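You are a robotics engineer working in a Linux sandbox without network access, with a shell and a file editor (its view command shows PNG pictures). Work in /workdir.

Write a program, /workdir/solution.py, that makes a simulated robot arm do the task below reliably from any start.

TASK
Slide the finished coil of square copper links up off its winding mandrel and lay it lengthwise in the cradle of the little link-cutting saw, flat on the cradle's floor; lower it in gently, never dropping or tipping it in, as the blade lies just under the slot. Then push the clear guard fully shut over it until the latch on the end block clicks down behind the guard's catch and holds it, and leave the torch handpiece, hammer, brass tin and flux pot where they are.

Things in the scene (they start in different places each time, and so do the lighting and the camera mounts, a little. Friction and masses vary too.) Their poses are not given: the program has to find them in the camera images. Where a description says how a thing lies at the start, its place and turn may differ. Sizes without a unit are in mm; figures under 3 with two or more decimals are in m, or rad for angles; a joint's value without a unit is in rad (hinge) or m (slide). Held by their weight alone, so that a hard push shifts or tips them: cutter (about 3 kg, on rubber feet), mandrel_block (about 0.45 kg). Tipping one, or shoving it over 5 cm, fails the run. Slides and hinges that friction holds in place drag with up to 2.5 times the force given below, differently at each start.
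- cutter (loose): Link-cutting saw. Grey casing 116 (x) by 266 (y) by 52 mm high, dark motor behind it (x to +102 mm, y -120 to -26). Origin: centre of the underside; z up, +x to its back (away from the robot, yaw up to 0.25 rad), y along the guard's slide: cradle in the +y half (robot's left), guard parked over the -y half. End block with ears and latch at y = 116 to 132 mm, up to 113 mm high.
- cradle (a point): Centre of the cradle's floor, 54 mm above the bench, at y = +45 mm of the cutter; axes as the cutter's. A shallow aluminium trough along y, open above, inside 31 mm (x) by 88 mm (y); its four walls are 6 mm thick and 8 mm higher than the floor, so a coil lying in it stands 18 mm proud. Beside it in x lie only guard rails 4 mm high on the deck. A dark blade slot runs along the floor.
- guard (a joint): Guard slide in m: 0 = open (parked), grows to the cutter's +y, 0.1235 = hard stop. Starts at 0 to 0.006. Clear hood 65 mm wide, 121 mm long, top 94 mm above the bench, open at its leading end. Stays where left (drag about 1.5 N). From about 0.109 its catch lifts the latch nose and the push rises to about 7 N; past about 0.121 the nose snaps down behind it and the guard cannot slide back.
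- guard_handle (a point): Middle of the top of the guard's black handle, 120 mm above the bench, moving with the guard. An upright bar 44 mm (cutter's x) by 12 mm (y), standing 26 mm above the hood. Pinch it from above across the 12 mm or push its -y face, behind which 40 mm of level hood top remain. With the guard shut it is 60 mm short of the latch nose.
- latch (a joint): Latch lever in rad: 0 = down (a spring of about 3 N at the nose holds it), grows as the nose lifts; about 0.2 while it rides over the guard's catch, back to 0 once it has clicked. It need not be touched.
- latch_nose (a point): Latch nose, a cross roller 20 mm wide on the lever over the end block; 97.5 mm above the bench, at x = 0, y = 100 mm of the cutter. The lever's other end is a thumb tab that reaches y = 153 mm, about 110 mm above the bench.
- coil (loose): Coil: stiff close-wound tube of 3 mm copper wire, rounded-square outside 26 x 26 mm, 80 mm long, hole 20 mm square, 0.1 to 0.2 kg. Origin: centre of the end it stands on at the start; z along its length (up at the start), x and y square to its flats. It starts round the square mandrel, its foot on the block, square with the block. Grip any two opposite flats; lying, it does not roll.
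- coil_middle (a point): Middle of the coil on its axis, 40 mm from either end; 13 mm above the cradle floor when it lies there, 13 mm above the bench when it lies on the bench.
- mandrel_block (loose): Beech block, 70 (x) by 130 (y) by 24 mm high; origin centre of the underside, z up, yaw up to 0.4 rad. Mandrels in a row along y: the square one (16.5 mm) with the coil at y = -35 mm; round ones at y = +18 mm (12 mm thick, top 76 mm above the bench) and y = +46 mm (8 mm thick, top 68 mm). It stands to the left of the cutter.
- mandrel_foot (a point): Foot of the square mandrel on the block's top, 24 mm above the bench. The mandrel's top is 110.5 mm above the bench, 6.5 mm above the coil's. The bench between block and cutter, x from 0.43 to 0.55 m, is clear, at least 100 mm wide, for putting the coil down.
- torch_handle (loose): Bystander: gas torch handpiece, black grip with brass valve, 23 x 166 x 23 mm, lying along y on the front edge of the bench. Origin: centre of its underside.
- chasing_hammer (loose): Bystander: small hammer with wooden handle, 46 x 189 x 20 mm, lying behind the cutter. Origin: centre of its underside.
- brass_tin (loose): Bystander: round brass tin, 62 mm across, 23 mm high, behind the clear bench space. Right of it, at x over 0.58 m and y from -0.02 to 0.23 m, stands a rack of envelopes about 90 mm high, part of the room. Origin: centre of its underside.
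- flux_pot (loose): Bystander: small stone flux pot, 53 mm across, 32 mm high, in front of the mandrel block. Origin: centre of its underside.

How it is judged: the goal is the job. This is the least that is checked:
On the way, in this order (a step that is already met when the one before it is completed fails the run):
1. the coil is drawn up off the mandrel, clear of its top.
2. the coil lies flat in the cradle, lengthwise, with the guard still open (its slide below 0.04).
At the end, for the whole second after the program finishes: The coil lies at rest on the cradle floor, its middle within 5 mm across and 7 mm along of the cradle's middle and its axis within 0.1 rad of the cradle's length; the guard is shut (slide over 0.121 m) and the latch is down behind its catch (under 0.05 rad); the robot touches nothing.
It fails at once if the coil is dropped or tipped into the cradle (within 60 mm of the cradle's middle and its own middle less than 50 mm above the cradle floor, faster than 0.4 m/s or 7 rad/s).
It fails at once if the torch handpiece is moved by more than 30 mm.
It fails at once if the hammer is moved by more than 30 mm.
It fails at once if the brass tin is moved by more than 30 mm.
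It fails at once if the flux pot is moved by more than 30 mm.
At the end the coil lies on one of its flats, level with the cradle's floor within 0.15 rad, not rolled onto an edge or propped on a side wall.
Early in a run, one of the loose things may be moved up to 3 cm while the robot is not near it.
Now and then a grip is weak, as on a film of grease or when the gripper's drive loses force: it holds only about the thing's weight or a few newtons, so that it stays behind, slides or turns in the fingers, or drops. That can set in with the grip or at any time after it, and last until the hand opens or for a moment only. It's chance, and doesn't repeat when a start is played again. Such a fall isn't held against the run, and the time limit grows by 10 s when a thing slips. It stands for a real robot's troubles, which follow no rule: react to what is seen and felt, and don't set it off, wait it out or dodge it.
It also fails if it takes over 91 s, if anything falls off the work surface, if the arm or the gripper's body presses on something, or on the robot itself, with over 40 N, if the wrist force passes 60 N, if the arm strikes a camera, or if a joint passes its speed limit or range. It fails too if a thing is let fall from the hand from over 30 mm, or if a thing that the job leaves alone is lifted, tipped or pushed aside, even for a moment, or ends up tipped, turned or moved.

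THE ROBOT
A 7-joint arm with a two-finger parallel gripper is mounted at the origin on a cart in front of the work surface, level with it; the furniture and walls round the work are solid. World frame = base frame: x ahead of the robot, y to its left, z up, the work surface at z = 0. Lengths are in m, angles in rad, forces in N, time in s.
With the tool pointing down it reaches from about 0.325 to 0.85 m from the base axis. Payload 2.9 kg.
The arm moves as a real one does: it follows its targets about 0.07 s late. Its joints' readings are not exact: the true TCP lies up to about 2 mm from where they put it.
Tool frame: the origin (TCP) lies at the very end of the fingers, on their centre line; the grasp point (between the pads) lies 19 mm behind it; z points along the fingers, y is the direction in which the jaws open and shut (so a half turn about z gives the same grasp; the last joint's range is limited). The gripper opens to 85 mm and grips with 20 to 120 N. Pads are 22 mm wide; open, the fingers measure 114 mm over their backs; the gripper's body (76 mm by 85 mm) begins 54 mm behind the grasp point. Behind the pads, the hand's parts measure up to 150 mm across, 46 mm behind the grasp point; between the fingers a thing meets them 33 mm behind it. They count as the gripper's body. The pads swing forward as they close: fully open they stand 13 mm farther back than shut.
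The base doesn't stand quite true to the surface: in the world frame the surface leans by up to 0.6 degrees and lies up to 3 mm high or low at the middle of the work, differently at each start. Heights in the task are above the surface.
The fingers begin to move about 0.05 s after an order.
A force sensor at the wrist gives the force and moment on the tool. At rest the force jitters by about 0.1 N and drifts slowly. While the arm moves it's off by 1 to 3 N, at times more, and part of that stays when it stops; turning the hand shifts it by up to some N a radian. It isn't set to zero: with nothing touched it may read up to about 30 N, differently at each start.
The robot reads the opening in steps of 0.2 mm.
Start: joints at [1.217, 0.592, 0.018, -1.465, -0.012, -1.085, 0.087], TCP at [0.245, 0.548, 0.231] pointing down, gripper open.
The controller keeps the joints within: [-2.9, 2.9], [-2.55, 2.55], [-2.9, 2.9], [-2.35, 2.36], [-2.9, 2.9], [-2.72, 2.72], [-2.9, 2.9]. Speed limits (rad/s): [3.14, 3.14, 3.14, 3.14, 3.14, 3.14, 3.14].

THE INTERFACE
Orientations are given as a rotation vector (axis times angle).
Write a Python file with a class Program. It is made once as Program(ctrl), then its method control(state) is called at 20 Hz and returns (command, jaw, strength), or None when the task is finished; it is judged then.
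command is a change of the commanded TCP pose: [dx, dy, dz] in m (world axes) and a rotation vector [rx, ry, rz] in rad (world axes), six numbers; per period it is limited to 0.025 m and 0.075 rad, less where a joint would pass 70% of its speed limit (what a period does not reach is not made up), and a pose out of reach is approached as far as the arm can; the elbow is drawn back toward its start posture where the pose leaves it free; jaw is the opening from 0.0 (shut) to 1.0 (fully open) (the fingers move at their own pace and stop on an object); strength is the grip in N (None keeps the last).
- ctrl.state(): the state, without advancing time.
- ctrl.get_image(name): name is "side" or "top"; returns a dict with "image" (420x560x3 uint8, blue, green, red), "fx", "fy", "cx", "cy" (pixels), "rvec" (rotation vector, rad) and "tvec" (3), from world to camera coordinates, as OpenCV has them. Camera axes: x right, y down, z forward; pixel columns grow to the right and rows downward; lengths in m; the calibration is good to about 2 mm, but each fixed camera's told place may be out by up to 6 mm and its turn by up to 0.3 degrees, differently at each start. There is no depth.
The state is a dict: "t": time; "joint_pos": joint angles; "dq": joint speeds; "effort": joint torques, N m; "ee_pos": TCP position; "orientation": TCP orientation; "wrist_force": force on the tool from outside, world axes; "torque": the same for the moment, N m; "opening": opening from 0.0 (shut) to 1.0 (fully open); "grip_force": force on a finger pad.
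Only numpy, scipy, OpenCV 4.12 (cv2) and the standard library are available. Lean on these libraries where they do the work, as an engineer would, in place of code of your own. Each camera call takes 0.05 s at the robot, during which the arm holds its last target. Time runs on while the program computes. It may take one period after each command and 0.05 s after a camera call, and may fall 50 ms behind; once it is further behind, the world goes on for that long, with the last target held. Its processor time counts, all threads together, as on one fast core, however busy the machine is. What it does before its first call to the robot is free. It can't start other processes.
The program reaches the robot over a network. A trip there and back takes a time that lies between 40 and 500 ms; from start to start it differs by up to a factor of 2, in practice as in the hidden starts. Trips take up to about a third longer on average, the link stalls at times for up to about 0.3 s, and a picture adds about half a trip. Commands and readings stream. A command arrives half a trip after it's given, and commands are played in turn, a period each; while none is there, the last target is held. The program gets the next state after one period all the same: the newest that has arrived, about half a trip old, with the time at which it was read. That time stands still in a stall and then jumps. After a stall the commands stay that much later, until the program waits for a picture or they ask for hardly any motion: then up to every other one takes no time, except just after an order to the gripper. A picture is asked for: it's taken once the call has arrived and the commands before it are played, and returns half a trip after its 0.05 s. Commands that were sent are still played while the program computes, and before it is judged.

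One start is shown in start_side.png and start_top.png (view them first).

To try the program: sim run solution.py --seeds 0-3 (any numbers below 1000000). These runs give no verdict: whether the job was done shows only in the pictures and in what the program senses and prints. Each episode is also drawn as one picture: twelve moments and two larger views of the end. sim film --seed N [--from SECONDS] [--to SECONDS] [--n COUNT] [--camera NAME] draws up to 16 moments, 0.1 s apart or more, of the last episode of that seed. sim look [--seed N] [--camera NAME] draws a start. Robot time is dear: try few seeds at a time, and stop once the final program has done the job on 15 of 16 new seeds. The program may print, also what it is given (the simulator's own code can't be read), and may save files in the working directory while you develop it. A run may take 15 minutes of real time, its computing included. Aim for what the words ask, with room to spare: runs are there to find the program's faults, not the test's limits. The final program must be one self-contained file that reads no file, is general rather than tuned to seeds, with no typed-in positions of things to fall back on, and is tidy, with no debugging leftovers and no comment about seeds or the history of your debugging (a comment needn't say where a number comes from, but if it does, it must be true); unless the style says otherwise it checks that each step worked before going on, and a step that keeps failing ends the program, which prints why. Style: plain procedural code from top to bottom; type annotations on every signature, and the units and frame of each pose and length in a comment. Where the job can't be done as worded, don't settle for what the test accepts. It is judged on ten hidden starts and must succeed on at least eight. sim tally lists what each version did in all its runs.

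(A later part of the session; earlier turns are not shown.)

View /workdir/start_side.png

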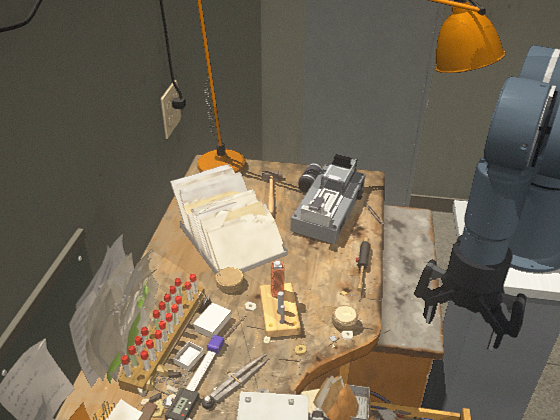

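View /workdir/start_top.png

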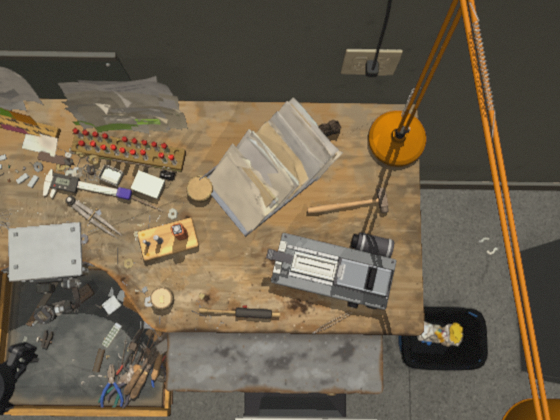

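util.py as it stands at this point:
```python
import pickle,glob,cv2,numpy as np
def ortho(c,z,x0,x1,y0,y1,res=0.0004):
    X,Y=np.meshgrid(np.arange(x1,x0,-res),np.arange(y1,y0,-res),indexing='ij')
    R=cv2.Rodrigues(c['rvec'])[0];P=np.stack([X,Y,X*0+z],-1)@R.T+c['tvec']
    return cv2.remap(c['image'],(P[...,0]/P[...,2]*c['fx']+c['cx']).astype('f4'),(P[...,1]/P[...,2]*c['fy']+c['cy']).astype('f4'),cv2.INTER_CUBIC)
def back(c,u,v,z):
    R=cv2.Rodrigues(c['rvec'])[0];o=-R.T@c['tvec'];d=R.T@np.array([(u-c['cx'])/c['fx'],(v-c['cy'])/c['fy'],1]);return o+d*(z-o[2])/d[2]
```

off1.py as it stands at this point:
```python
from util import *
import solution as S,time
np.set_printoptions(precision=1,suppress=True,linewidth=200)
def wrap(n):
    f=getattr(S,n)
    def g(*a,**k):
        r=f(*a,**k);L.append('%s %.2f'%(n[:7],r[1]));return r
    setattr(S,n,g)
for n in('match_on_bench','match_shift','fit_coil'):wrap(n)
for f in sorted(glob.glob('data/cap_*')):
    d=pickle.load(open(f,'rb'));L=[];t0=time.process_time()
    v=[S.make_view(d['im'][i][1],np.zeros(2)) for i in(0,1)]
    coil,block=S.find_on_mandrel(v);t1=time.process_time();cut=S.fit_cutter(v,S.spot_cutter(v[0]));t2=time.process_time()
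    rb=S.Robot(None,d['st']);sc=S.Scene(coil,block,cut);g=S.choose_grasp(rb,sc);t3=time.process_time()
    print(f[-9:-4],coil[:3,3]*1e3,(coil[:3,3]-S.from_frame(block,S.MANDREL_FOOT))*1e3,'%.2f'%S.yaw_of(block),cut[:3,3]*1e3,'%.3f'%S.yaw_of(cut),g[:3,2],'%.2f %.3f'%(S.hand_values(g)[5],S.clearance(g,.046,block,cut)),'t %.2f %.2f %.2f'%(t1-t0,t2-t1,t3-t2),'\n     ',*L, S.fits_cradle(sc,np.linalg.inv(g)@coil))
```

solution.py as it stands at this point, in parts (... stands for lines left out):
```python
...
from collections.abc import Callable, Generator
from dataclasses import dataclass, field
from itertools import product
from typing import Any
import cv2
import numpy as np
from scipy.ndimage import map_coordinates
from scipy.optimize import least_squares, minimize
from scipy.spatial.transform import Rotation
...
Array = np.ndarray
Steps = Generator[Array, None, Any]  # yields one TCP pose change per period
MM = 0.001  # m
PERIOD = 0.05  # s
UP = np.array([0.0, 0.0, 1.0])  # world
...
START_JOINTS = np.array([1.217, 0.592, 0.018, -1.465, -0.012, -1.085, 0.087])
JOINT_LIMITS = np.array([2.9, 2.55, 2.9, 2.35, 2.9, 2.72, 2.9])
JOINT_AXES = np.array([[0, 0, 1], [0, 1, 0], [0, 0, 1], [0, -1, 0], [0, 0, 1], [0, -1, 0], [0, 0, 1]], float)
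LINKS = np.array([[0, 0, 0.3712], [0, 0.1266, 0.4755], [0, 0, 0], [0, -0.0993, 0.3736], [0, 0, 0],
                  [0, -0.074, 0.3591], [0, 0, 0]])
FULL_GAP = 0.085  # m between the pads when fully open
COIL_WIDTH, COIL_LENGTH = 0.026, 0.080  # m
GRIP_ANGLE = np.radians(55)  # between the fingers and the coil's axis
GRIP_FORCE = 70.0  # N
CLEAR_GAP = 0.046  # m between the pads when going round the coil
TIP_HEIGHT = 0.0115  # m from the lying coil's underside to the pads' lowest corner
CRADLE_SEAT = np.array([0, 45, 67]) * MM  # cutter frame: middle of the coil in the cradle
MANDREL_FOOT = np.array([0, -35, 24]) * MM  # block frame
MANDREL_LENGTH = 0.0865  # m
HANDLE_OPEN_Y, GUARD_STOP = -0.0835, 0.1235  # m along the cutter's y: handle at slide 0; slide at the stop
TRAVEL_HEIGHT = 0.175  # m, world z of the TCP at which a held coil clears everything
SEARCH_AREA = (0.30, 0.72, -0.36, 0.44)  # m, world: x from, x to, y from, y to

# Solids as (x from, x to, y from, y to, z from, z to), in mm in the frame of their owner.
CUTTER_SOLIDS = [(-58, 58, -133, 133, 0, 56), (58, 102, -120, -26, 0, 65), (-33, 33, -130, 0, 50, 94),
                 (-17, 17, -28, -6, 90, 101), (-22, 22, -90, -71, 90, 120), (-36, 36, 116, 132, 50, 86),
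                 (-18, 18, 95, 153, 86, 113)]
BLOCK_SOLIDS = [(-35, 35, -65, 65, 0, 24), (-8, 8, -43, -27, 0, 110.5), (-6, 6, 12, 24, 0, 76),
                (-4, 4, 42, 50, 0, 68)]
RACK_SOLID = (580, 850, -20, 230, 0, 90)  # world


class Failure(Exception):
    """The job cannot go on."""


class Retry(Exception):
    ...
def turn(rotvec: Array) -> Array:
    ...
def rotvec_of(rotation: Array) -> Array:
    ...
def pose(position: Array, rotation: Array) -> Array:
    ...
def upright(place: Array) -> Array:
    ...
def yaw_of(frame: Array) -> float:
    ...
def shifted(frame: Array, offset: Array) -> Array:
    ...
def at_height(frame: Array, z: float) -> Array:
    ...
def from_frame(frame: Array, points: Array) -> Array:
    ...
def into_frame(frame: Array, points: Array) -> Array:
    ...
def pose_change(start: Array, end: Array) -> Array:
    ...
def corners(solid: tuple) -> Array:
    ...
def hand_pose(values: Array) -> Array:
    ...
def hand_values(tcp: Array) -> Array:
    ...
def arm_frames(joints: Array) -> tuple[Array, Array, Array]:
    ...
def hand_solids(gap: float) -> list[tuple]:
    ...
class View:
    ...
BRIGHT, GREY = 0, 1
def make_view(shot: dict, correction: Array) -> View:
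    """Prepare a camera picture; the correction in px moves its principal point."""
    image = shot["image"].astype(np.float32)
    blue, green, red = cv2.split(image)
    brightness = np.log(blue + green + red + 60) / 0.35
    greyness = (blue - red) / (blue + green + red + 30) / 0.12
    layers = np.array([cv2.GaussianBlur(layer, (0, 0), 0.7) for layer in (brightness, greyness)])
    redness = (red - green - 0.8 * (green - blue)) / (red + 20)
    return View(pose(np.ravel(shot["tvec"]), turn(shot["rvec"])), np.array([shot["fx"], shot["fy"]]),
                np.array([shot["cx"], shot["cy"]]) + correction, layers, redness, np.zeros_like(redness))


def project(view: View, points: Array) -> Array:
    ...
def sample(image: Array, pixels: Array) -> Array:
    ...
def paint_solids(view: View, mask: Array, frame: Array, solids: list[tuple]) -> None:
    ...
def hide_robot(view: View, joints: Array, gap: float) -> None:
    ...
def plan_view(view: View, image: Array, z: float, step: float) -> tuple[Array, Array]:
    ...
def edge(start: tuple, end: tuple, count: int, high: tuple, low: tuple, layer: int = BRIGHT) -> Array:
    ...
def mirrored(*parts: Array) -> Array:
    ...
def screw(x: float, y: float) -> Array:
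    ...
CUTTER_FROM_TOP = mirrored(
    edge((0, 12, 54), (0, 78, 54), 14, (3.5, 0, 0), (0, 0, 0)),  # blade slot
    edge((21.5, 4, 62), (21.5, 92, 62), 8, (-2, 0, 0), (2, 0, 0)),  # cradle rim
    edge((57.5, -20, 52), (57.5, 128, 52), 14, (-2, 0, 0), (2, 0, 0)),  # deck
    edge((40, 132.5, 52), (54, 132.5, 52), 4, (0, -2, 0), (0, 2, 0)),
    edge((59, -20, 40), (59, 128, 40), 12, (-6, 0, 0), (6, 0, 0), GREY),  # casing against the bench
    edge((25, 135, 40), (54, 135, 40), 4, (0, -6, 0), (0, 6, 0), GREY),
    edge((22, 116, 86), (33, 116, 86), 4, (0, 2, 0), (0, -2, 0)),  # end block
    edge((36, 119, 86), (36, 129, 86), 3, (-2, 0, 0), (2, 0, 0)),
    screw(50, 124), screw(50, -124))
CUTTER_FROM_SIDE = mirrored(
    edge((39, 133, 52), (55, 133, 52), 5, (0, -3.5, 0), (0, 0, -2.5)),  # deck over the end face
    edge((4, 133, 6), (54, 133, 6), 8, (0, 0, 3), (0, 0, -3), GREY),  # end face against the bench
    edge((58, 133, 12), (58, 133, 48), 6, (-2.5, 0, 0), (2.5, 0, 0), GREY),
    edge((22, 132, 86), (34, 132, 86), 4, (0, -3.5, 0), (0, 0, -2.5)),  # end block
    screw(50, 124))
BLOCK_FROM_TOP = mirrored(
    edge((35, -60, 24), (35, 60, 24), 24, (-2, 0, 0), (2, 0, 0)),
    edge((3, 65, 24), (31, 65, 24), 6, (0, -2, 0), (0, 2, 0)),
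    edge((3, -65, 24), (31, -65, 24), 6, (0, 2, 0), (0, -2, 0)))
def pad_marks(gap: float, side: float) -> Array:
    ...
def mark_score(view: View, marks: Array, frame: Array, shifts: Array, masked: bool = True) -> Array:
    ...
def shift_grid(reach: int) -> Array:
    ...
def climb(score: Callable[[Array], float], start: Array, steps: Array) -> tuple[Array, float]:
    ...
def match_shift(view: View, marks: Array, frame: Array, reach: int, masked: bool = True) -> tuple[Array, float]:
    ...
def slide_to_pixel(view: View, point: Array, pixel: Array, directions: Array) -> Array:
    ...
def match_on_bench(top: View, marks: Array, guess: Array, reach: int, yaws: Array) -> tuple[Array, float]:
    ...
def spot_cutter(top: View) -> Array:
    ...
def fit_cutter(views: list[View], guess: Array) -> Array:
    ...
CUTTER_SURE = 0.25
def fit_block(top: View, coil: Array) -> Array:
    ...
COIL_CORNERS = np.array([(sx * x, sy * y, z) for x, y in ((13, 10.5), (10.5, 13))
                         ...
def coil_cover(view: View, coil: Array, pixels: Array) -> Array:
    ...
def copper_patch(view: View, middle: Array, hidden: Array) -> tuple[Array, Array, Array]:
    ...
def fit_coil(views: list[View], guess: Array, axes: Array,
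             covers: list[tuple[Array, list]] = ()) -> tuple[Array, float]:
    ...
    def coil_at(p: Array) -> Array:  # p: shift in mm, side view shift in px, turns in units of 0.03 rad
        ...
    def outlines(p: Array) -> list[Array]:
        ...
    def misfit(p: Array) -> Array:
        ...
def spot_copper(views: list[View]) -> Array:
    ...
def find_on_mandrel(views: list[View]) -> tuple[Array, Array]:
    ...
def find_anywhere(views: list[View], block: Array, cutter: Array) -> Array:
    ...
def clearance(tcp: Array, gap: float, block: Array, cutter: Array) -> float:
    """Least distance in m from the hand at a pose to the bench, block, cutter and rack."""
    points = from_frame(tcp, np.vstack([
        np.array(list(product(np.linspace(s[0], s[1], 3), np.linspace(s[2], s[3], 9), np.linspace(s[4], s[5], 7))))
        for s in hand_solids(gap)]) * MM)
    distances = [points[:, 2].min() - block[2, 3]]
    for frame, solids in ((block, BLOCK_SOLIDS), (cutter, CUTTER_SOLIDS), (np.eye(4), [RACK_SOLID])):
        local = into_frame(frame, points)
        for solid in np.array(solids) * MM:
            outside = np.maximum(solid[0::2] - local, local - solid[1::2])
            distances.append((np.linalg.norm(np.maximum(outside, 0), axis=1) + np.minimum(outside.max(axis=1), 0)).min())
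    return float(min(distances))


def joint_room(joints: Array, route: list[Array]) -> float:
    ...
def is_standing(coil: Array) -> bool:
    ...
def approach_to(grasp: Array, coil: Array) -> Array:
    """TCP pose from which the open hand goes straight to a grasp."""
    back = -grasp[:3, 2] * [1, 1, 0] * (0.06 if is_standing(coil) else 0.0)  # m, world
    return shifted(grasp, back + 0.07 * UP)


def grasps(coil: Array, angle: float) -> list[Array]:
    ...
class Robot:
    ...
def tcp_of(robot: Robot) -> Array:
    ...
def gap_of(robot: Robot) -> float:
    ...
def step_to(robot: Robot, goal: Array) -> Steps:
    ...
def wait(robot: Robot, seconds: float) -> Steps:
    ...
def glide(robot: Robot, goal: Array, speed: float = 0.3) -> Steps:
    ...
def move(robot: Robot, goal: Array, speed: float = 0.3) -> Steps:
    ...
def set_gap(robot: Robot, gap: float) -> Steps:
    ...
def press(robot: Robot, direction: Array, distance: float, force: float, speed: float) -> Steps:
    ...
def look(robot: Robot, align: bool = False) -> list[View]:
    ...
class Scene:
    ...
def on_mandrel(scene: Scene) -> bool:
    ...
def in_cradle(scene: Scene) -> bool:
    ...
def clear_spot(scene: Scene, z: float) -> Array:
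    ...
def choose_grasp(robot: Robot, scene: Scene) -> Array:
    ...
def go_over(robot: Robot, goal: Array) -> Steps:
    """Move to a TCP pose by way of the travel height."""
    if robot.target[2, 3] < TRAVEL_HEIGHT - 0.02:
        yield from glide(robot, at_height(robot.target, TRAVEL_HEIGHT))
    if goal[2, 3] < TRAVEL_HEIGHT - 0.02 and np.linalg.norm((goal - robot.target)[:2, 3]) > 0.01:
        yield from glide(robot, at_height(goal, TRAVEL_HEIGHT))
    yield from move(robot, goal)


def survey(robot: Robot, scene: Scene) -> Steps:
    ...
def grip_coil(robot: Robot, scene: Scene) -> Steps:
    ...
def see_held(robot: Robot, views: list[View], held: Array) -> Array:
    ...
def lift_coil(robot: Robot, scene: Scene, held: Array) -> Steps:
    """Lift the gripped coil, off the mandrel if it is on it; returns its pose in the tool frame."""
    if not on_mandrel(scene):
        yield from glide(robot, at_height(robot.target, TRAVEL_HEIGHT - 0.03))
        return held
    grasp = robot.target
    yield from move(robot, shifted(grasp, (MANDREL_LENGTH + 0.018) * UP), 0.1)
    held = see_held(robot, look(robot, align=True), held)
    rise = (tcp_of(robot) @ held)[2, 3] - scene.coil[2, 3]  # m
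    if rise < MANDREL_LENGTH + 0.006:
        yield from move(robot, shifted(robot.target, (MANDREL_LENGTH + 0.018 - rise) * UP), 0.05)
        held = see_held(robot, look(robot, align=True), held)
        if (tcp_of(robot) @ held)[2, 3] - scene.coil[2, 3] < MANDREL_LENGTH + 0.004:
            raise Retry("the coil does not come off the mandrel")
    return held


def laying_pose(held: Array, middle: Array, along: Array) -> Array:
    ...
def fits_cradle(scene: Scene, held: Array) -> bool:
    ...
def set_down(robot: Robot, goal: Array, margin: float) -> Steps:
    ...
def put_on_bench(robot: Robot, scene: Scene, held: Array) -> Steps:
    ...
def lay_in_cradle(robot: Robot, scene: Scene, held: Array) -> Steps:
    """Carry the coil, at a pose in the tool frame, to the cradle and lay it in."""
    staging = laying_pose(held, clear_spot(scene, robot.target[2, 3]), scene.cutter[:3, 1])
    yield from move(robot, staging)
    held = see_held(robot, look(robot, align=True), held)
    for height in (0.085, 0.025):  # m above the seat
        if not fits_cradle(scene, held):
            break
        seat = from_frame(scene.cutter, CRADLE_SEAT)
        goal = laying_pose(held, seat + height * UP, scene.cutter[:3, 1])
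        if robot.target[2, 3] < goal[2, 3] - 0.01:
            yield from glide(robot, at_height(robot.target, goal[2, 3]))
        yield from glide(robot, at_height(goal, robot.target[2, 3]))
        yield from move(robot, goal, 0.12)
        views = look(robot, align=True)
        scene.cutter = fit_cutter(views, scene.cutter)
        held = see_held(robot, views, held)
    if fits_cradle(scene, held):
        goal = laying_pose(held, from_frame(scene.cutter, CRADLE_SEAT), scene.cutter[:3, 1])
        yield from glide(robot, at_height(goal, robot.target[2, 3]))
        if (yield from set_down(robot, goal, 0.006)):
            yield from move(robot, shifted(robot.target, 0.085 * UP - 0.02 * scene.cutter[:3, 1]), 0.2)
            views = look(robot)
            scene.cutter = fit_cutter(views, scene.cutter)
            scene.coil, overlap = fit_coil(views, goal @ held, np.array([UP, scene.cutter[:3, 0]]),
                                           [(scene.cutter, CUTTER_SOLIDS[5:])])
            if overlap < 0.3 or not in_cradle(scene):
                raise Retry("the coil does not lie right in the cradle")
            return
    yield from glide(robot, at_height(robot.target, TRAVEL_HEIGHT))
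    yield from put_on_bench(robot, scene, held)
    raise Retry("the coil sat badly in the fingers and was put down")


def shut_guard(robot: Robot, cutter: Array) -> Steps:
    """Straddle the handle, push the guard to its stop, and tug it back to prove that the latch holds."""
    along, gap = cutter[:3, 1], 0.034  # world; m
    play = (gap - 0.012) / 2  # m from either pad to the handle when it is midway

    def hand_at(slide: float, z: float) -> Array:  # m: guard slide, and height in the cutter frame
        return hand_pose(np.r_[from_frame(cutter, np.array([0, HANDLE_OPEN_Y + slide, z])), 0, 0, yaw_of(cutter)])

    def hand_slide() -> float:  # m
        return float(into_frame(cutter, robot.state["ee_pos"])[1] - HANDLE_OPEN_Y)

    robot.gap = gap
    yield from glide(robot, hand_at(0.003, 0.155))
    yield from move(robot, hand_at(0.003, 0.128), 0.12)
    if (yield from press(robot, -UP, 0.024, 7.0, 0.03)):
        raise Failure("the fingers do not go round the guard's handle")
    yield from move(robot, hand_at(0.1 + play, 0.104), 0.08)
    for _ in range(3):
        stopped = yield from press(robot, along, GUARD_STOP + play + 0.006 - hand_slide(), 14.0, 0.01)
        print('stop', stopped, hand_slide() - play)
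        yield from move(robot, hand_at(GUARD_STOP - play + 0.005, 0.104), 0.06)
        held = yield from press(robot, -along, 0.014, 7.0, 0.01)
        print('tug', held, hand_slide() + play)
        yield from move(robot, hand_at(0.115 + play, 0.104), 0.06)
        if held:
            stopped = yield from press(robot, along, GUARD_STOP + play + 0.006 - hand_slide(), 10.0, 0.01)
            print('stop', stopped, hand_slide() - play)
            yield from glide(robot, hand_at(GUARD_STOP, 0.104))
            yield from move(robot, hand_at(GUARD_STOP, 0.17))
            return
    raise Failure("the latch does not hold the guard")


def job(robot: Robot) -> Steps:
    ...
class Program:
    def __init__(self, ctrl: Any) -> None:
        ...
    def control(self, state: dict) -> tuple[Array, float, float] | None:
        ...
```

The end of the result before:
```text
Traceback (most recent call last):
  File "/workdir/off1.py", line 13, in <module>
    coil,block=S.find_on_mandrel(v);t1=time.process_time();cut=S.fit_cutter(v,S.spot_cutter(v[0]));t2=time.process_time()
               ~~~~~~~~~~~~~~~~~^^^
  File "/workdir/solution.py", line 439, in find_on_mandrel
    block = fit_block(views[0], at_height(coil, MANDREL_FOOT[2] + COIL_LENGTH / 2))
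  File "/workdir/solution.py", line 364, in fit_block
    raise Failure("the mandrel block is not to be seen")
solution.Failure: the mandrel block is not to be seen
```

```bash
cd /workdir; cat > t.py <<'E'
from util import *
import solution as S,time
np.set_printoptions(precision=3,suppress=True,linewidth=200)
for f in sorted(glob.glob('data/cap_*')):
    d=pickle.load(open(f,'rb'))
    v=[S.make_view(d['im'][i][1],np.zeros(2)) for i in(0,1)]
    p=S.spot_copper(v);c,o=S.fit_coil(v,S.pose(p,np.eye(3)),S.UP[None]);print(p,c[:3,3],o)
cv2.imwrite('z.png',np.hstack([np.clip(x.redness*600,0,255) for x in v]))
E
python3 t.py
```

View /workdir/z.png

```text
[0.648 0.436 0.02 ] [0.648 0.435 0.016] 0.32318688453562805
[0.656 0.436 0.01 ] [0.659 0.432 0.004] 0.31610693182308647
[0.66  0.436 0.01 ] [0.661 0.435 0.006] 0.3216746779296737
[0.656 0.432 0.01 ] [0.656 0.431 0.007] 0.32784879582023635
[0.656 0.432 0.01 ] [0.655 0.431 0.008] 0.32553197253905564
[0.656 0.436 0.01 ] [0.656 0.435 0.008] 0.3176740809384497
[0.656 0.432 0.01 ] [0.655 0.432 0.009] 0.3265457577841849
[0.656 0.436 0.01 ] [0.656 0.435 0.008] 0.30347060416260424
[0.652 0.432 0.01 ] [0.647 0.432 0.003] 0.3256043061812406
[0.652 0.428 0.02 ] [0.652 0.427 0.018] 0.31488738347182105
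[0.656 0.428 0.01 ] [0.654 0.427 0.008] 0.3204620484130321
[0.656 0.432 0.01 ] [0.655 0.431 0.008] 0.325495718772141
[0.652 0.436 0.01 ] [0.652 0.434 0.005] 0.3139102090716977
[0.656 0.436 0.01 ] [0.66  0.433 0.004] 0.31304792055359304
[ WARN:0@3.881] global loadsave.cpp:1063 imwrite_ Unsupported depth image for selected encoder is fallbacked to CV_8U.
```

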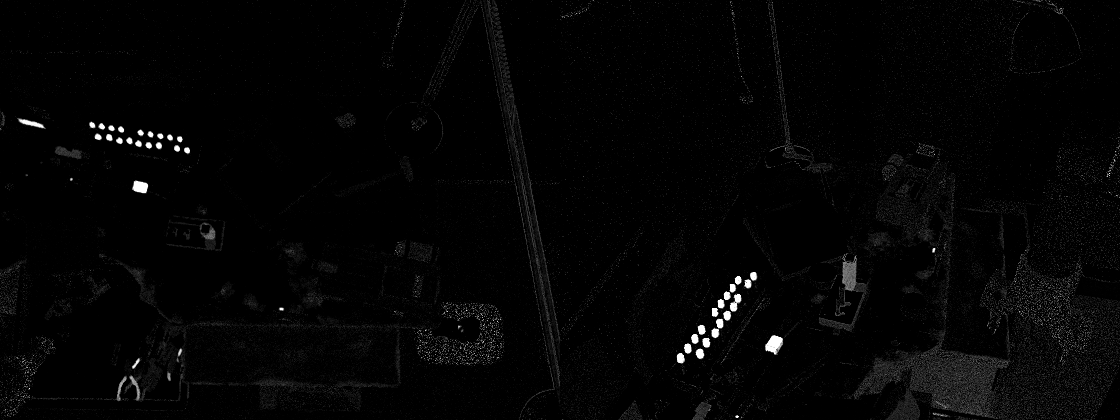

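```bash
cd /workdir; python3 - <<'E'
s=open('solution.py').read()
s=s.replace("""    redness = (red - green - 0.8 * (green - blue)) / (red + 20)
""","""    redness = (red - green - 0.8 * np.abs(green - blue)) / (red + 20)
    redness[cv2.dilate(redness, np.ones((3, 3))) > 0.45] = 0  # red paint
""")
open('solution.py','w').write(s)
from util import *
d=pickle.load(open(sorted(glob.glob('data/cap_*'))[0],'rb'));t,s=d['im'][0][1],d['im'][1][1]
cv2.imwrite('z.png',np.hstack([t['image'],s['image']]))
for z in (.5,.6,.7,.8): print(back(t,540,425,z),back(s,460,55,z))
E
OMP_NUM_THREADS=1 python3 off1.py
```

```text
[ 0.19468673 -0.27684278  0.5       ] [0.23794503 0.1189498  0.5       ]
[ 0.21508964 -0.23567537  0.6       ] [0.28334718 0.38685791 0.6       ]
[ 0.23549256 -0.19450797  0.7       ] [0.32874933 0.65476601 0.7       ]
[ 0.25589547 -0.15334056  0.8       ] [0.37415148 0.92267412 0.8       ]
58808 [548.4 305.9  73.1] [ 0.3  0.1 40. ] -0.07 [477.8 -37.3   5.1] 0.221 [ 0.8 -0.1 -0.6] -0.07 0.010 t 0.52 0.07 0.06 
      fit_coi 0.53 match_o 0.47 fit_coi 0.71 match_o 0.46 fit_coi 0.71 match_o 0.45 match_o 0.44 match_s 0.36 True
64098 [580.8 254.2  57.7] [ 0.2  0.5 40. ] -0.14 [ 466.  -138.8  -11. ] 0.186 [-0.1 -0.6 -0.8] 1.43 0.006 t 0.30 0.06 0.13 
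      fit_coi 0.52 match_o 0.41 fit_coi 0.65 match_o 0.42 fit_coi 0.65 match_o 0.42 match_o 0.43 match_s 0.34 False
01725 [560.5 309.6  59.1] [ 0.9  0.1 40. ] -0.35 [ 464.5 -111.7  -14.6] -0.210 [ 0.8 -0.3 -0.6] -0.35 0.010 t 0.34 0.06 0.06 
      fit_coi 0.52 match_o 0.41 fit_coi 0.70 match_o 0.42 fit_coi 0.70 match_o 0.42 match_o 0.41 match_s 0.31 True
03639 [611.7 264.4  65.8] [ 0.7  0.1 40. ] 0.37 [ 504.8 -105.9    0.4] -0.229 [ 0.2 -0.5 -0.8] 1.94 0.006 t 0.34 0.06 0.08 
      fit_coi 0.53 match_o 0.38 fit_coi 0.72 match_o 0.38 fit_coi 0.72 match_o 0.38 match_o 0.42 match_s 0.41 False
60893 [589.6 309.1  64.6] [ 0.3  0.5 40. ] -0.14 [ 475.5 -100.    -3.6] -0.063 [ 0.8 -0.1 -0.6] -0.14 0.009 t 0.29 0.07 0.06 
      fit_coi 0.46 match_o 0.43 fit_coi 0.61 match_o 0.43 fit_coi 0.61 match_o 0.43 match_o 0.39 match_s 0.38 True
63567 [548.  271.8  68. ] [-0.4  0.4 40. ] -0.17 [449.1 -84.8   1.1] 0.140 [ 0.8 -0.1 -0.6] -0.17 0.010 t 0.38 0.07 0.06 
      fit_coi 0.49 match_o 0.35 fit_coi 0.70 match_o 0.34 fit_coi 0.70 match_o 0.34 match_o 0.40 match_s 0.36 True
68186 [524.2 330.6  66.8] [ 0.4  0.2 40. ] 0.26 [450.  -50.2  -5.5] -0.137 [ 0.8  0.2 -0.6] 0.26 0.010 t 0.30 0.06 0.06 
      fit_coi 0.49 match_o 0.41 fit_coi 0.67 match_o 0.41 fit_coi 0.68 match_o 0.41 match_o 0.43 match_s 0.42 True
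79503 [547.6 275.6  58.6] [ 0.9  0.5 40. ] 0.27 [ 470.9 -109.6   -7.8] -0.180 [ 0.6  0.2 -0.8] 0.27 0.010 t 0.29 0.06 0.14 
      fit_coi 0.56 match_o 0.34 fit_coi 0.69 match_o 0.35 fit_coi 0.72 match_o 0.35 match_o 0.36 match_s 0.30 False
80341 [535.6 287.6  51.4] [ 0.6  0.4 40. ] -0.24 [ 426.4 -106.2   -5.4] -0.147 [ 0.8 -0.2 -0.6] -0.24 0.009 t 0.47 0.06 0.05 
      fit_coi 0.44 match_o 0.45 fit_coi 0.53 match_o 0.49 fit_coi 0.50 match_o 0.48 match_o 0.46 match_s 0.23 True
89250 [580.5 272.3  71.7] [ 0.6 -0.7 40. ] -0.11 [461.7 -65.1   6.4] 0.141 [-0.1 -0.6 -0.8] 1.46 0.006 t 0.34 0.06 0.08 
      fit_coi 0.44 match_o 0.37 fit_coi 0.61 match_o 0.36 fit_coi 0.61 match_o 0.35 match_o 0.40 match_s 0.33 False
91257 [527.2 273.4  63. ] [-0.1  0.4 40. ] -0.22 [469.5 -95.6  -4.5] 0.064 [ 0.8 -0.2 -0.6] -0.22 0.010 t 0.31 0.06 0.05 
      fit_coi 0.56 match_o 0.40 fit_coi 0.70 match_o 0.40 fit_coi 0.70 match_o 0.40 match_o 0.39 match_s 0.40 True
92183 [486.6 282.3  66.2] [-0.6  0.5 40. ] -0.37 [455.7 -71.   -4.3] -0.113 [ 0.8 -0.3 -0.6] -0.36 0.010 t 0.29 0.06 0.09 
      fit_coi 0.40 match_o 0.20 fit_coi 0.57 match_o 0.19 fit_coi 0.57 match_o 0.19 match_o 0.38 match_s 0.51 True
93440 [577.8 275.7  63.4] [ 0.4 -0.6 40. ] 0.20 [511.  -87.6  -3.5] -0.211 [ 0.8  0.2 -0.6] 0.20 0.008 t 0.34 0.06 0.06 
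      fit_coi 0.47 match_o 0.37 fit_coi 0.64 match_o 0.37 fit_coi 0.63 match_o 0.37 match_o 0.45 match_s 0.37 True
94744 [550.3 265.9  51.3] [-0.2 -0.2 40. ] -0.10 [ 448.2 -119.2  -16.3] -0.197 [ 0.8 -0.1 -0.6] -0.10 0.010 t 0.34 0.06 0.06 
      fit_coi 0.42 match_o 0.41 fit_coi 0.55 match_o 0.44 fit_coi 0.55 match_o 0.44 match_o 0.45 match_s 0.34 True
```

```bash
cd /workdir; python3 - <<'E'
from util import *
fs=sorted(glob.glob('data/cap_*'));D=[pickle.load(open(f,'rb')) for f in fs]
a=np.mean([ortho(d['im'][0][1],.01,.5,.9,-.25,.35,.001) for d in D],0).astype('u1');a[::50,::3]=255;a[::3,::50]=255
d=D[0];t,s=d['im'][0][1],d['im'][1][1]
b=cv2.resize(s['image'][:300,130:],None,fx=3,fy=3,interpolation=cv2.INTER_CUBIC)
o=np.zeros((900,1290+600,3),'u1');o[:,:1290]=b;o[:a.shape[0],1290:1290+600]=a[:,:600];o[480:,1290:1850]=t['image']
cv2.imwrite('z.png',o)
E
```

View /workdir/z.png

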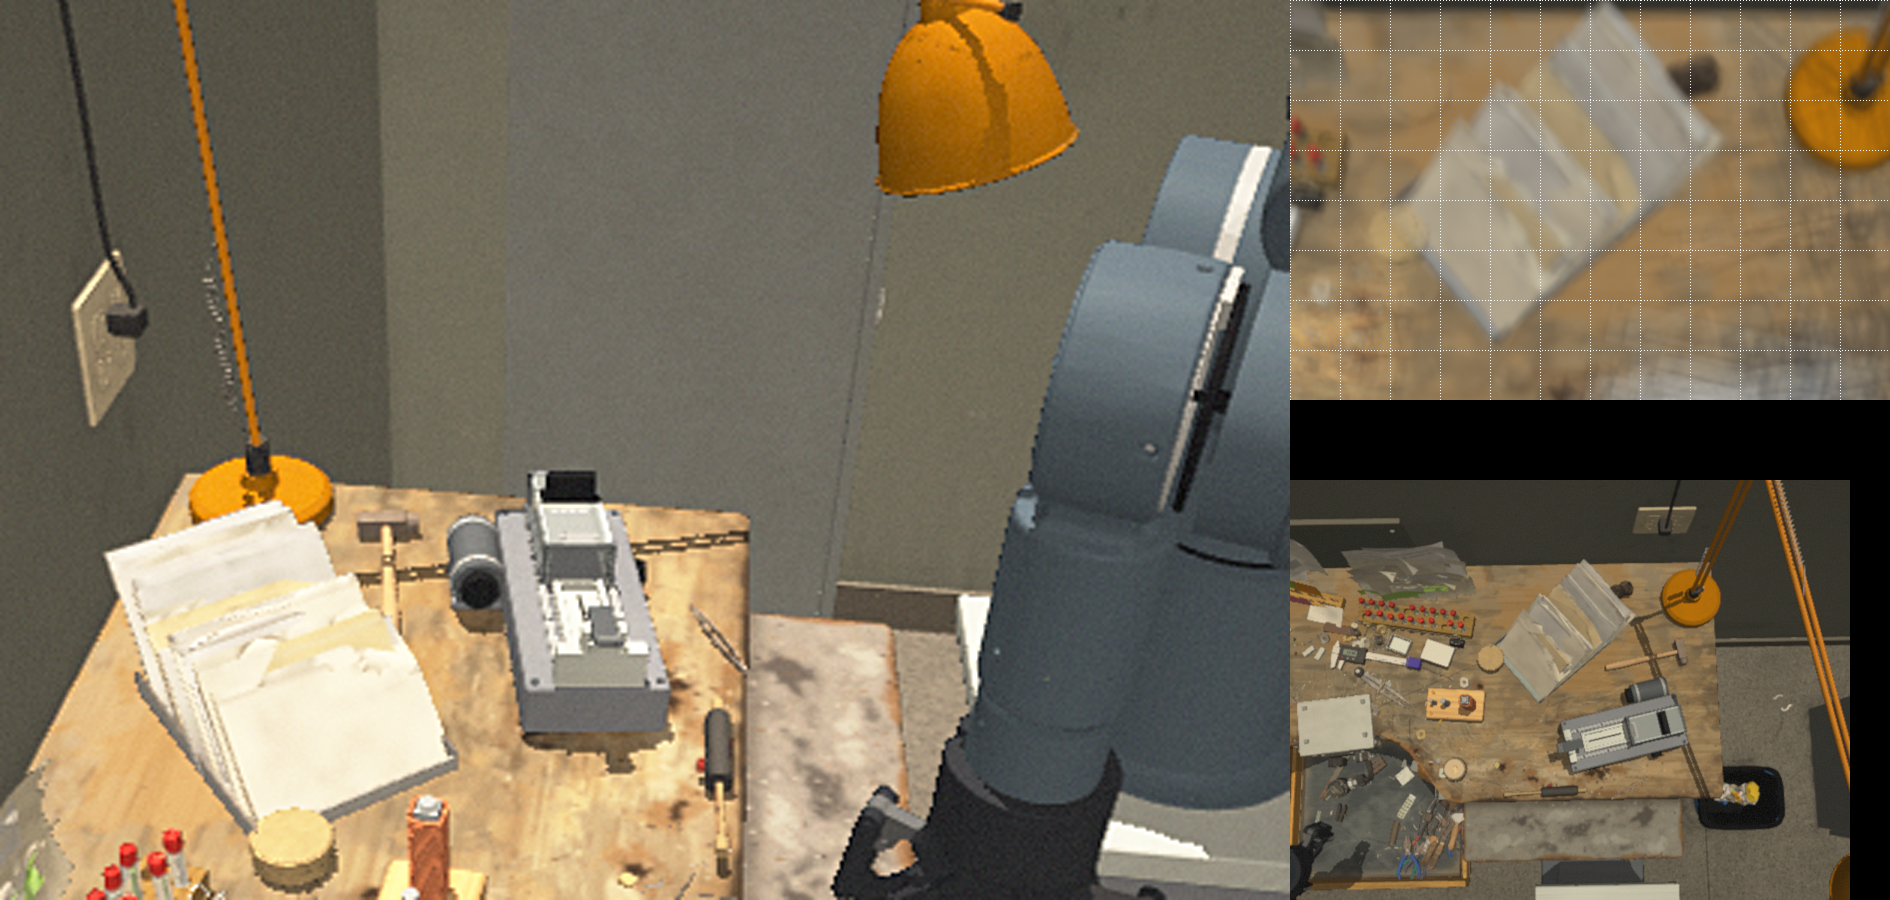

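```bash
cd /workdir; python3 - <<'E'
from util import *
import solution as S
np.set_printoptions(precision=3,suppress=True)
d=pickle.load(open(sorted(glob.glob('data/cap_*'))[0],'rb'));t,s=d['im'][0][1],d['im'][1][1]
vt=S.make_view(t,np.zeros(2));vs=S.make_view(s,np.zeros(2))
def plane(c,a,b):
    o=-cv2.Rodrigues(c['rvec'])[0].T@c['tvec'];n=np.cross(back(c,*a,0)-o,back(c,*b,0)-o);n/=np.linalg.norm(n);return n,n@o
A=plane(t,(406,112),(457,0));B=plane(s,(216,150),(190.5,0));C=plane(t,(484,0),(559,270))
el=np.linalg.solve([A[0],B[0],C[0]],[A[1],B[1],C[1]]);print('elbow',el)
for z in np.arange(.3,.6,.03):
    p=back(s,450,0,z);print(p,C[0]@p-C[1],S.project(vt,p))
E
```

```text
elbow [ 0.835 -0.192  0.601]
[ 0.128 -0.932  0.3  ] -0.41093844566797555 [871.976 433.512]
[ 0.143 -0.825  0.33 ] -0.33079891205977585 [824.722 429.677]
[ 0.157 -0.718  0.36 ] -0.25065937845157615 [774.765 425.622]
[ 0.172 -0.612  0.39 ] -0.170519844843377 [721.866 421.329]
[ 0.187 -0.505  0.42 ] -0.09038031123517731 [665.757 416.775]
[ 0.201 -0.398  0.45 ] -0.010240777626977837 [606.138 411.937]
[ 0.216 -0.291  0.48 ] 0.06989875598122186 [542.666 406.785]
[ 0.23  -0.184  0.51 ] 0.15003828958942111 [474.958 401.29 ]
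[ 0.245 -0.077  0.54 ] 0.23017782319762103 [402.574 395.416]
[0.26 0.03 0.57] 0.31031735680582034 [325.013 389.121]
```

```bash
cd /workdir; cat > lamp.py <<'E'
from util import *
import solution as S
from itertools import product
np.set_printoptions(precision=2,suppress=True,linewidth=200)
LA=np.linspace([.835,-.192,.601],[.2,-.39,.45],40)
def ik(j,goal,n=30):
    path=np.linspace(S.hand_values(S.arm_frames(j)[0]),S.hand_values(goal),n)
    for v in [*path[1:],*[path[-1]]*10]:
        tcp,p,a=S.arm_frames(j);J=np.c_[np.cross(a,tcp[:3,3]-p),a].T;I=J.T@np.linalg.inv(J@J.T+1e-3*np.eye(6))
        j=j+I@S.pose_change(tcp,S.hand_pose(v))+.05*(np.eye(7)-I@J)@(S.START_JOINTS-j)
    return j
def lamp(j):
    tcp,p,a=S.arm_frames(j);w=S.from_frame(tcp,np.array([0,0,-.359]));u=(w-p[5])/.074
    P=np.vstack([np.linspace(w+0.01*u,p[5]-.01*u,5),np.linspace(p[5],p[5]-a[4]*.37,10),np.linspace(w,w+tcp[:3,2]*.2,5)])
    return min(np.linalg.norm(P[:,None]-LA,axis=2).min()-.06-.015,np.linalg.norm(P-[.17,-.39,.36],axis=1).min()-.06-.09)
if __name__=='__main__':
  j0=ik(S.START_JOINTS,S.hand_pose(np.array([.48,.15,.16,0,0,0])))
  for name,lx,ly,yc,z,spin in [('-y35 low',35,0,51,97,-1.57),('-y35 high',35,0,51,157,-1.57),('-y28 low',28,0,51,97,-1.57),('-y18',18,0,50,140,-1.57),('vert',0,0,45,160,-1.57),('+y28',-28,0,40,160,-1.57),('guard vert',0,0,-80,130,0),('guard -x25',0,-25,-80,130,0),('guard +y20',-20,0,-80,130,0),('guard +y30',-30,0,-80,130,1.57)]:
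    o=[]
    for x,y,yaw in [(.46,-.04,0),(.46,-.09,0),*product((.43,.51),(-.14,),(-.22,.22))]:
        c=S.upright(np.array([x,y,0,yaw]));l=c[:3,:3]@np.radians([lx,ly,0])
        g=S.hand_pose(np.r_[S.from_frame(c,np.array([0,yc,z])*1e-3),l[:2],spin+yaw]);j=ik(j0,g);o.append(lamp(j))
    print(name,np.array(o),g[:3,2],j)
E
python3 lamp.py
```

```text
-y35 low [0.09 0.05 0.01 0.02 0.01 0.02] [-0.13  0.56 -0.82] [-0.31  0.96 -0.22 -1.36  0.66 -1.34  0.55]
-y35 high [ 0.05  0.01 -0.02 -0.01 -0.02 -0.01] [-0.13  0.56 -0.82] [-0.3   0.88 -0.25 -1.34  0.65 -1.43  0.59]
-y28 low [0.1  0.06 0.03 0.04 0.03 0.04] [-0.1   0.46 -0.88] [-0.23  0.92 -0.28 -1.43  0.64 -1.23  0.57]
-y18 [0.12 0.08 0.04 0.04 0.03 0.02] [-0.07  0.3  -0.95] [-0.07  0.81 -0.38 -1.49  0.59 -1.14  0.66]
vert [0.22 0.17 0.13 0.13 0.1  0.11] [ 0.  0. -1.] [ 0.24  0.77 -0.56 -1.6   0.49 -0.91  0.85]
+y28 [0.36 0.31 0.27 0.28 0.25 0.26] [ 0.1  -0.46 -0.88] [ 0.73  1.04 -0.88 -1.72  0.42 -0.61  1.19]
guard vert [ 0.1   0.05  0.02  0.01  0.   -0.  ] [ 0.  0. -1.] [-0.2   0.73 -0.17 -1.58  0.15 -0.85 -0.65]
guard -x25 [0.15 0.1  0.09 0.03 0.08 0.01] [ 0.41  0.09 -0.91] [-0.61  0.53  0.13 -1.94  0.58 -0.4  -1.23]
guard +y20 [0.22 0.17 0.13 0.13 0.11 0.12] [ 0.07 -0.33 -0.94] [ 0.17  0.79 -0.41 -1.77 -0.08 -0.51 -0.27]
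guard +y30 [0.28 0.23 0.19 0.2  0.17 0.18] [ 0.11 -0.49 -0.87] [ 0.21  0.77 -0.36 -1.97 -0.74 -0.39 -1.14]
```

```bash
cd /workdir; python3 - <<'E'
s=open('solution.py').read()
def rep(a,b):
    global s
    assert s.count(a)==1,(a,s.count(a));s=s.replace(a,b)
rep("RACK_SOLID = (580, 850, -20, 230, 0, 90)  # world","RACK_PLACE = np.array([0.565, 0.145, 0.0, 0.66])  # world x, y, z, yaw: near corner of the room's envelope rack\nRACK_SOLIDS = [(0, 175, -270, 0, 0, 90)]")
rep("(np.eye(4), [RACK_SOLID])","(upright(RACK_PLACE), RACK_SOLIDS)")
rep("TRAVEL_HEIGHT = 0.175","TRAVEL_HEIGHT = 0.16")
rep("""    back = -grasp[:3, 2] * [1, 1, 0] * (0.06 if is_standing(coil) else 0.0)  # m, world
    return shifted(grasp, back + 0.07 * UP)
""","""    if is_standing(coil):
        return shifted(grasp, 0.08 * UP - 0.04 * grasp[:3, 2] * [1, 1, 0])
    return shifted(grasp, 0.045 * UP)


def overhead(tcp: Array) -> Array:
    \"\"\"TCP pose at travel height over a pose, leaning less so that the wrist keeps clear of the lamp.\"\"\"
    return at_height(hand_pose(hand_values(tcp) * [1, 1, 1, 0.4, 0.4, 1]), TRAVEL_HEIGHT)
""")
rep("""    if robot.target[2, 3] < TRAVEL_HEIGHT - 0.02:
        yield from glide(robot, at_height(robot.target, TRAVEL_HEIGHT))
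    if goal[2, 3] < TRAVEL_HEIGHT - 0.02 and np.linalg.norm((goal - robot.target)[:2, 3]) > 0.01:
        yield from glide(robot, at_height(goal, TRAVEL_HEIGHT))
""","""    if robot.target[2, 3] < 0.13:
        yield from glide(robot, shifted(robot.target, 0.03 * UP))
        yield from glide(robot, overhead(robot.target))
    if goal[2, 3] < 0.12:
        yield from glide(robot, overhead(goal))
""")
rep("""        yield from glide(robot, at_height(robot.target, TRAVEL_HEIGHT - 0.03))
""","""        yield from glide(robot, shifted(robot.target, 0.04 * UP), 0.12)
        yield from glide(robot, overhead(robot.target))
""")
a=s.index("    staging = laying_pose");b=s.index("    if fits_cradle(scene, held):\n        goal")
s=s[:a]+"""    def over_seat(height: float) -> Array:  # TCP pose with the coil this many m above its seat
        return laying_pose(held, from_frame(scene.cutter, CRADLE_SEAT) + height * UP, scene.cutter[:3, 1])

    staging = laying_pose(held, clear_spot(scene, TRAVEL_HEIGHT), scene.cutter[:3, 1])
    yield from move(robot, staging if fits_cradle(scene, held) else shifted(robot.target, staging[:3, 3] - robot.target[:3, 3]))
    views = look(robot, align=True)
    scene.cutter, held = fit_cutter(views, scene.cutter), see_held(robot, views, held)
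    if fits_cradle(scene, held):
        yield from glide(robot, overhead(over_seat(0)))
        yield from move(robot, over_seat(0.028), 0.12)
        views = look(robot, align=True)
        scene.cutter, held = fit_cutter(views, scene.cutter), see_held(robot, views, held)
"""+s[b:]
rep("""        goal = laying_pose(held, from_frame(scene.cutter, CRADLE_SEAT), scene.cutter[:3, 1])
        yield from glide(robot, at_height(goal""","""        goal = over_seat(0)
        yield from glide(robot, at_height(goal""")
rep("""            yield from move(robot, shifted(robot.target, 0.085 * UP - 0.02 * scene.cutter[:3, 1]), 0.2)
""","""            yield from glide(robot, over_seat(0.025), 0.12)
            yield from move(robot, at_height(hand_pose(hand_values(goal) * [1, 1, 1, 0.65, 0.65, 1]), 0.135))
""")
rep("""    yield from glide(robot, at_height(robot.target, TRAVEL_HEIGHT))
    yield from put_on""","""    if robot.target[2, 3] < 0.13:
        yield from glide(robot, overhead(robot.target))
    yield from put_on""")
rep("""cutter[:3, 1], 0.034""","""cutter[:3, 1], 0.038""")
rep("""    def hand_at(slide: float, z: float) -> Array:  # m: guard slide, and height in the cutter frame
        return hand_pose(np.r_[from_frame(cutter, np.array([0, HANDLE_OPEN_Y + slide, z])), 0, 0, yaw_of(cutter)])
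""","""    def hand_at(slide: float, z: float, lean: float = 0.0) -> Array:  # m, m in the cutter frame, rad away from the lamp
        place = from_frame(cutter, np.array([0, HANDLE_OPEN_Y + slide, z]))
        return hand_pose(np.r_[place, -lean * cutter[:2, 0], yaw_of(cutter)])
""")
rep("hand_at(0.003, 0.155))","hand_at(0.001, 0.145, 0.25))")
rep("hand_at(0.003, 0.128), 0.12)","hand_at(0.001, 0.131, 0.25), 0.12)")
rep("press(robot, -UP, 0.024, 7.0, 0.03)","press(robot, -UP, 0.023, 7.0, 0.03)")
open('solution.py','w').write(s)
E
cat > map.py <<'E'
import solution as S,numpy as np
rb=S.Robot(None,{'joint_pos':S.START_JOINTS});cut=S.upright(np.array([.47,-.05,0,0]))
for y in (.25,.29,.33):
  print('y',y)
  for yaw in (-.4,-.2,0,.1,.2,.3,.4):
    o=''
    for x in np.arange(.47,.64,.02):
        coil=S.upright(np.array([x,y,.064,yaw]));blk=S.shifted(coil,-.064*S.UP+.035*coil[:3,1])
        try:
            g=S.choose_grasp(rb,S.Scene(coil,blk,cut));l=S.into_frame(S.pose(np.zeros(3),coil[:3,:3]),g[:3,2]);k=np.abs(l[:2]).argmax()
            o+=' %s%s%2d'%('-+'[int(l[k]<0)],'xy'[k],round(np.degrees(np.arccos(-l[2]))))
        except S.Failure: o+=' ....'
    print('%5.1f'%yaw,o)
E
python3 map.py
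```

```text
y 0.25
 -0.4  -x55 -x55 -x55 -x55 -x55 -x55 -x55 -x55 -x55
 -0.2  -x55 -x55 -x55 -x55 -x55 -x55 -x55 -x55 -x55
  0.0  -x55 -x55 -x55 -x55 -x55 -x55 -x55 -x55 -x55
  0.1  +x55 +x55 -x35 -x35 -x55 -x55 -x55 -x55 -x55
  0.2  +x55 +x55 -x35 -x35 -x35 -x35 -x55 -x55 +y35
  0.3  +x55 +x55 -x35 -x35 -x35 -x35 -x35 -x35 +y35
  0.4  +x55 -y35 -y35 -y35 -x35 -x35 -x35 +y35 +y35
y 0.29
 -0.4  -x55 -x55 -x55 -x55 -x55 -x55 -x55 -x55 -x55
 -0.2  -x55 -x55 -x55 -x55 -x55 -x55 -x55 -x55 -x55
  0.0  -x55 -x55 -x55 -x55 -x55 -x55 -x55 -x55 -x55
  0.1  -x55 -x55 -x55 -x55 -x55 -x55 -x55 -x55 -x55
  0.2  -y55 -y55 -y55 -x55 -x55 -x55 -x55 -x55 -x55
  0.3  -y55 -y55 -y55 -y55 -x35 -x35 -x55 -x55 -x55
  0.4  -y55 -y55 -y55 -y55 -x35 -x35 -x35 -x55 -x55
y 0.33
 -0.4  -x55 -x55 -x55 -x55 -x55 -x55 -x55 -x55 -x55
 -0.2  -x55 -x55 -x55 -x55 -x55 -x55 -x55 -x55 -x55
  0.0  -x55 -x55 -x55 -x55 -x55 -x55 -x55 -x55 -x55
  0.1  -x55 -x55 -x55 -x55 -x55 -x55 -x55 -x55 -x55
  0.2  -x55 -x55 -x55 -x55 -x55 -x55 -x55 -x55 -x55
  0.3  -y55 -y55 -y55 -x55 -x55 -x55 -x55 -x55 -x55
  0.4  -y55 -y55 -y55 -y55 -y55 -x55 -x55 -x55 -x55
```

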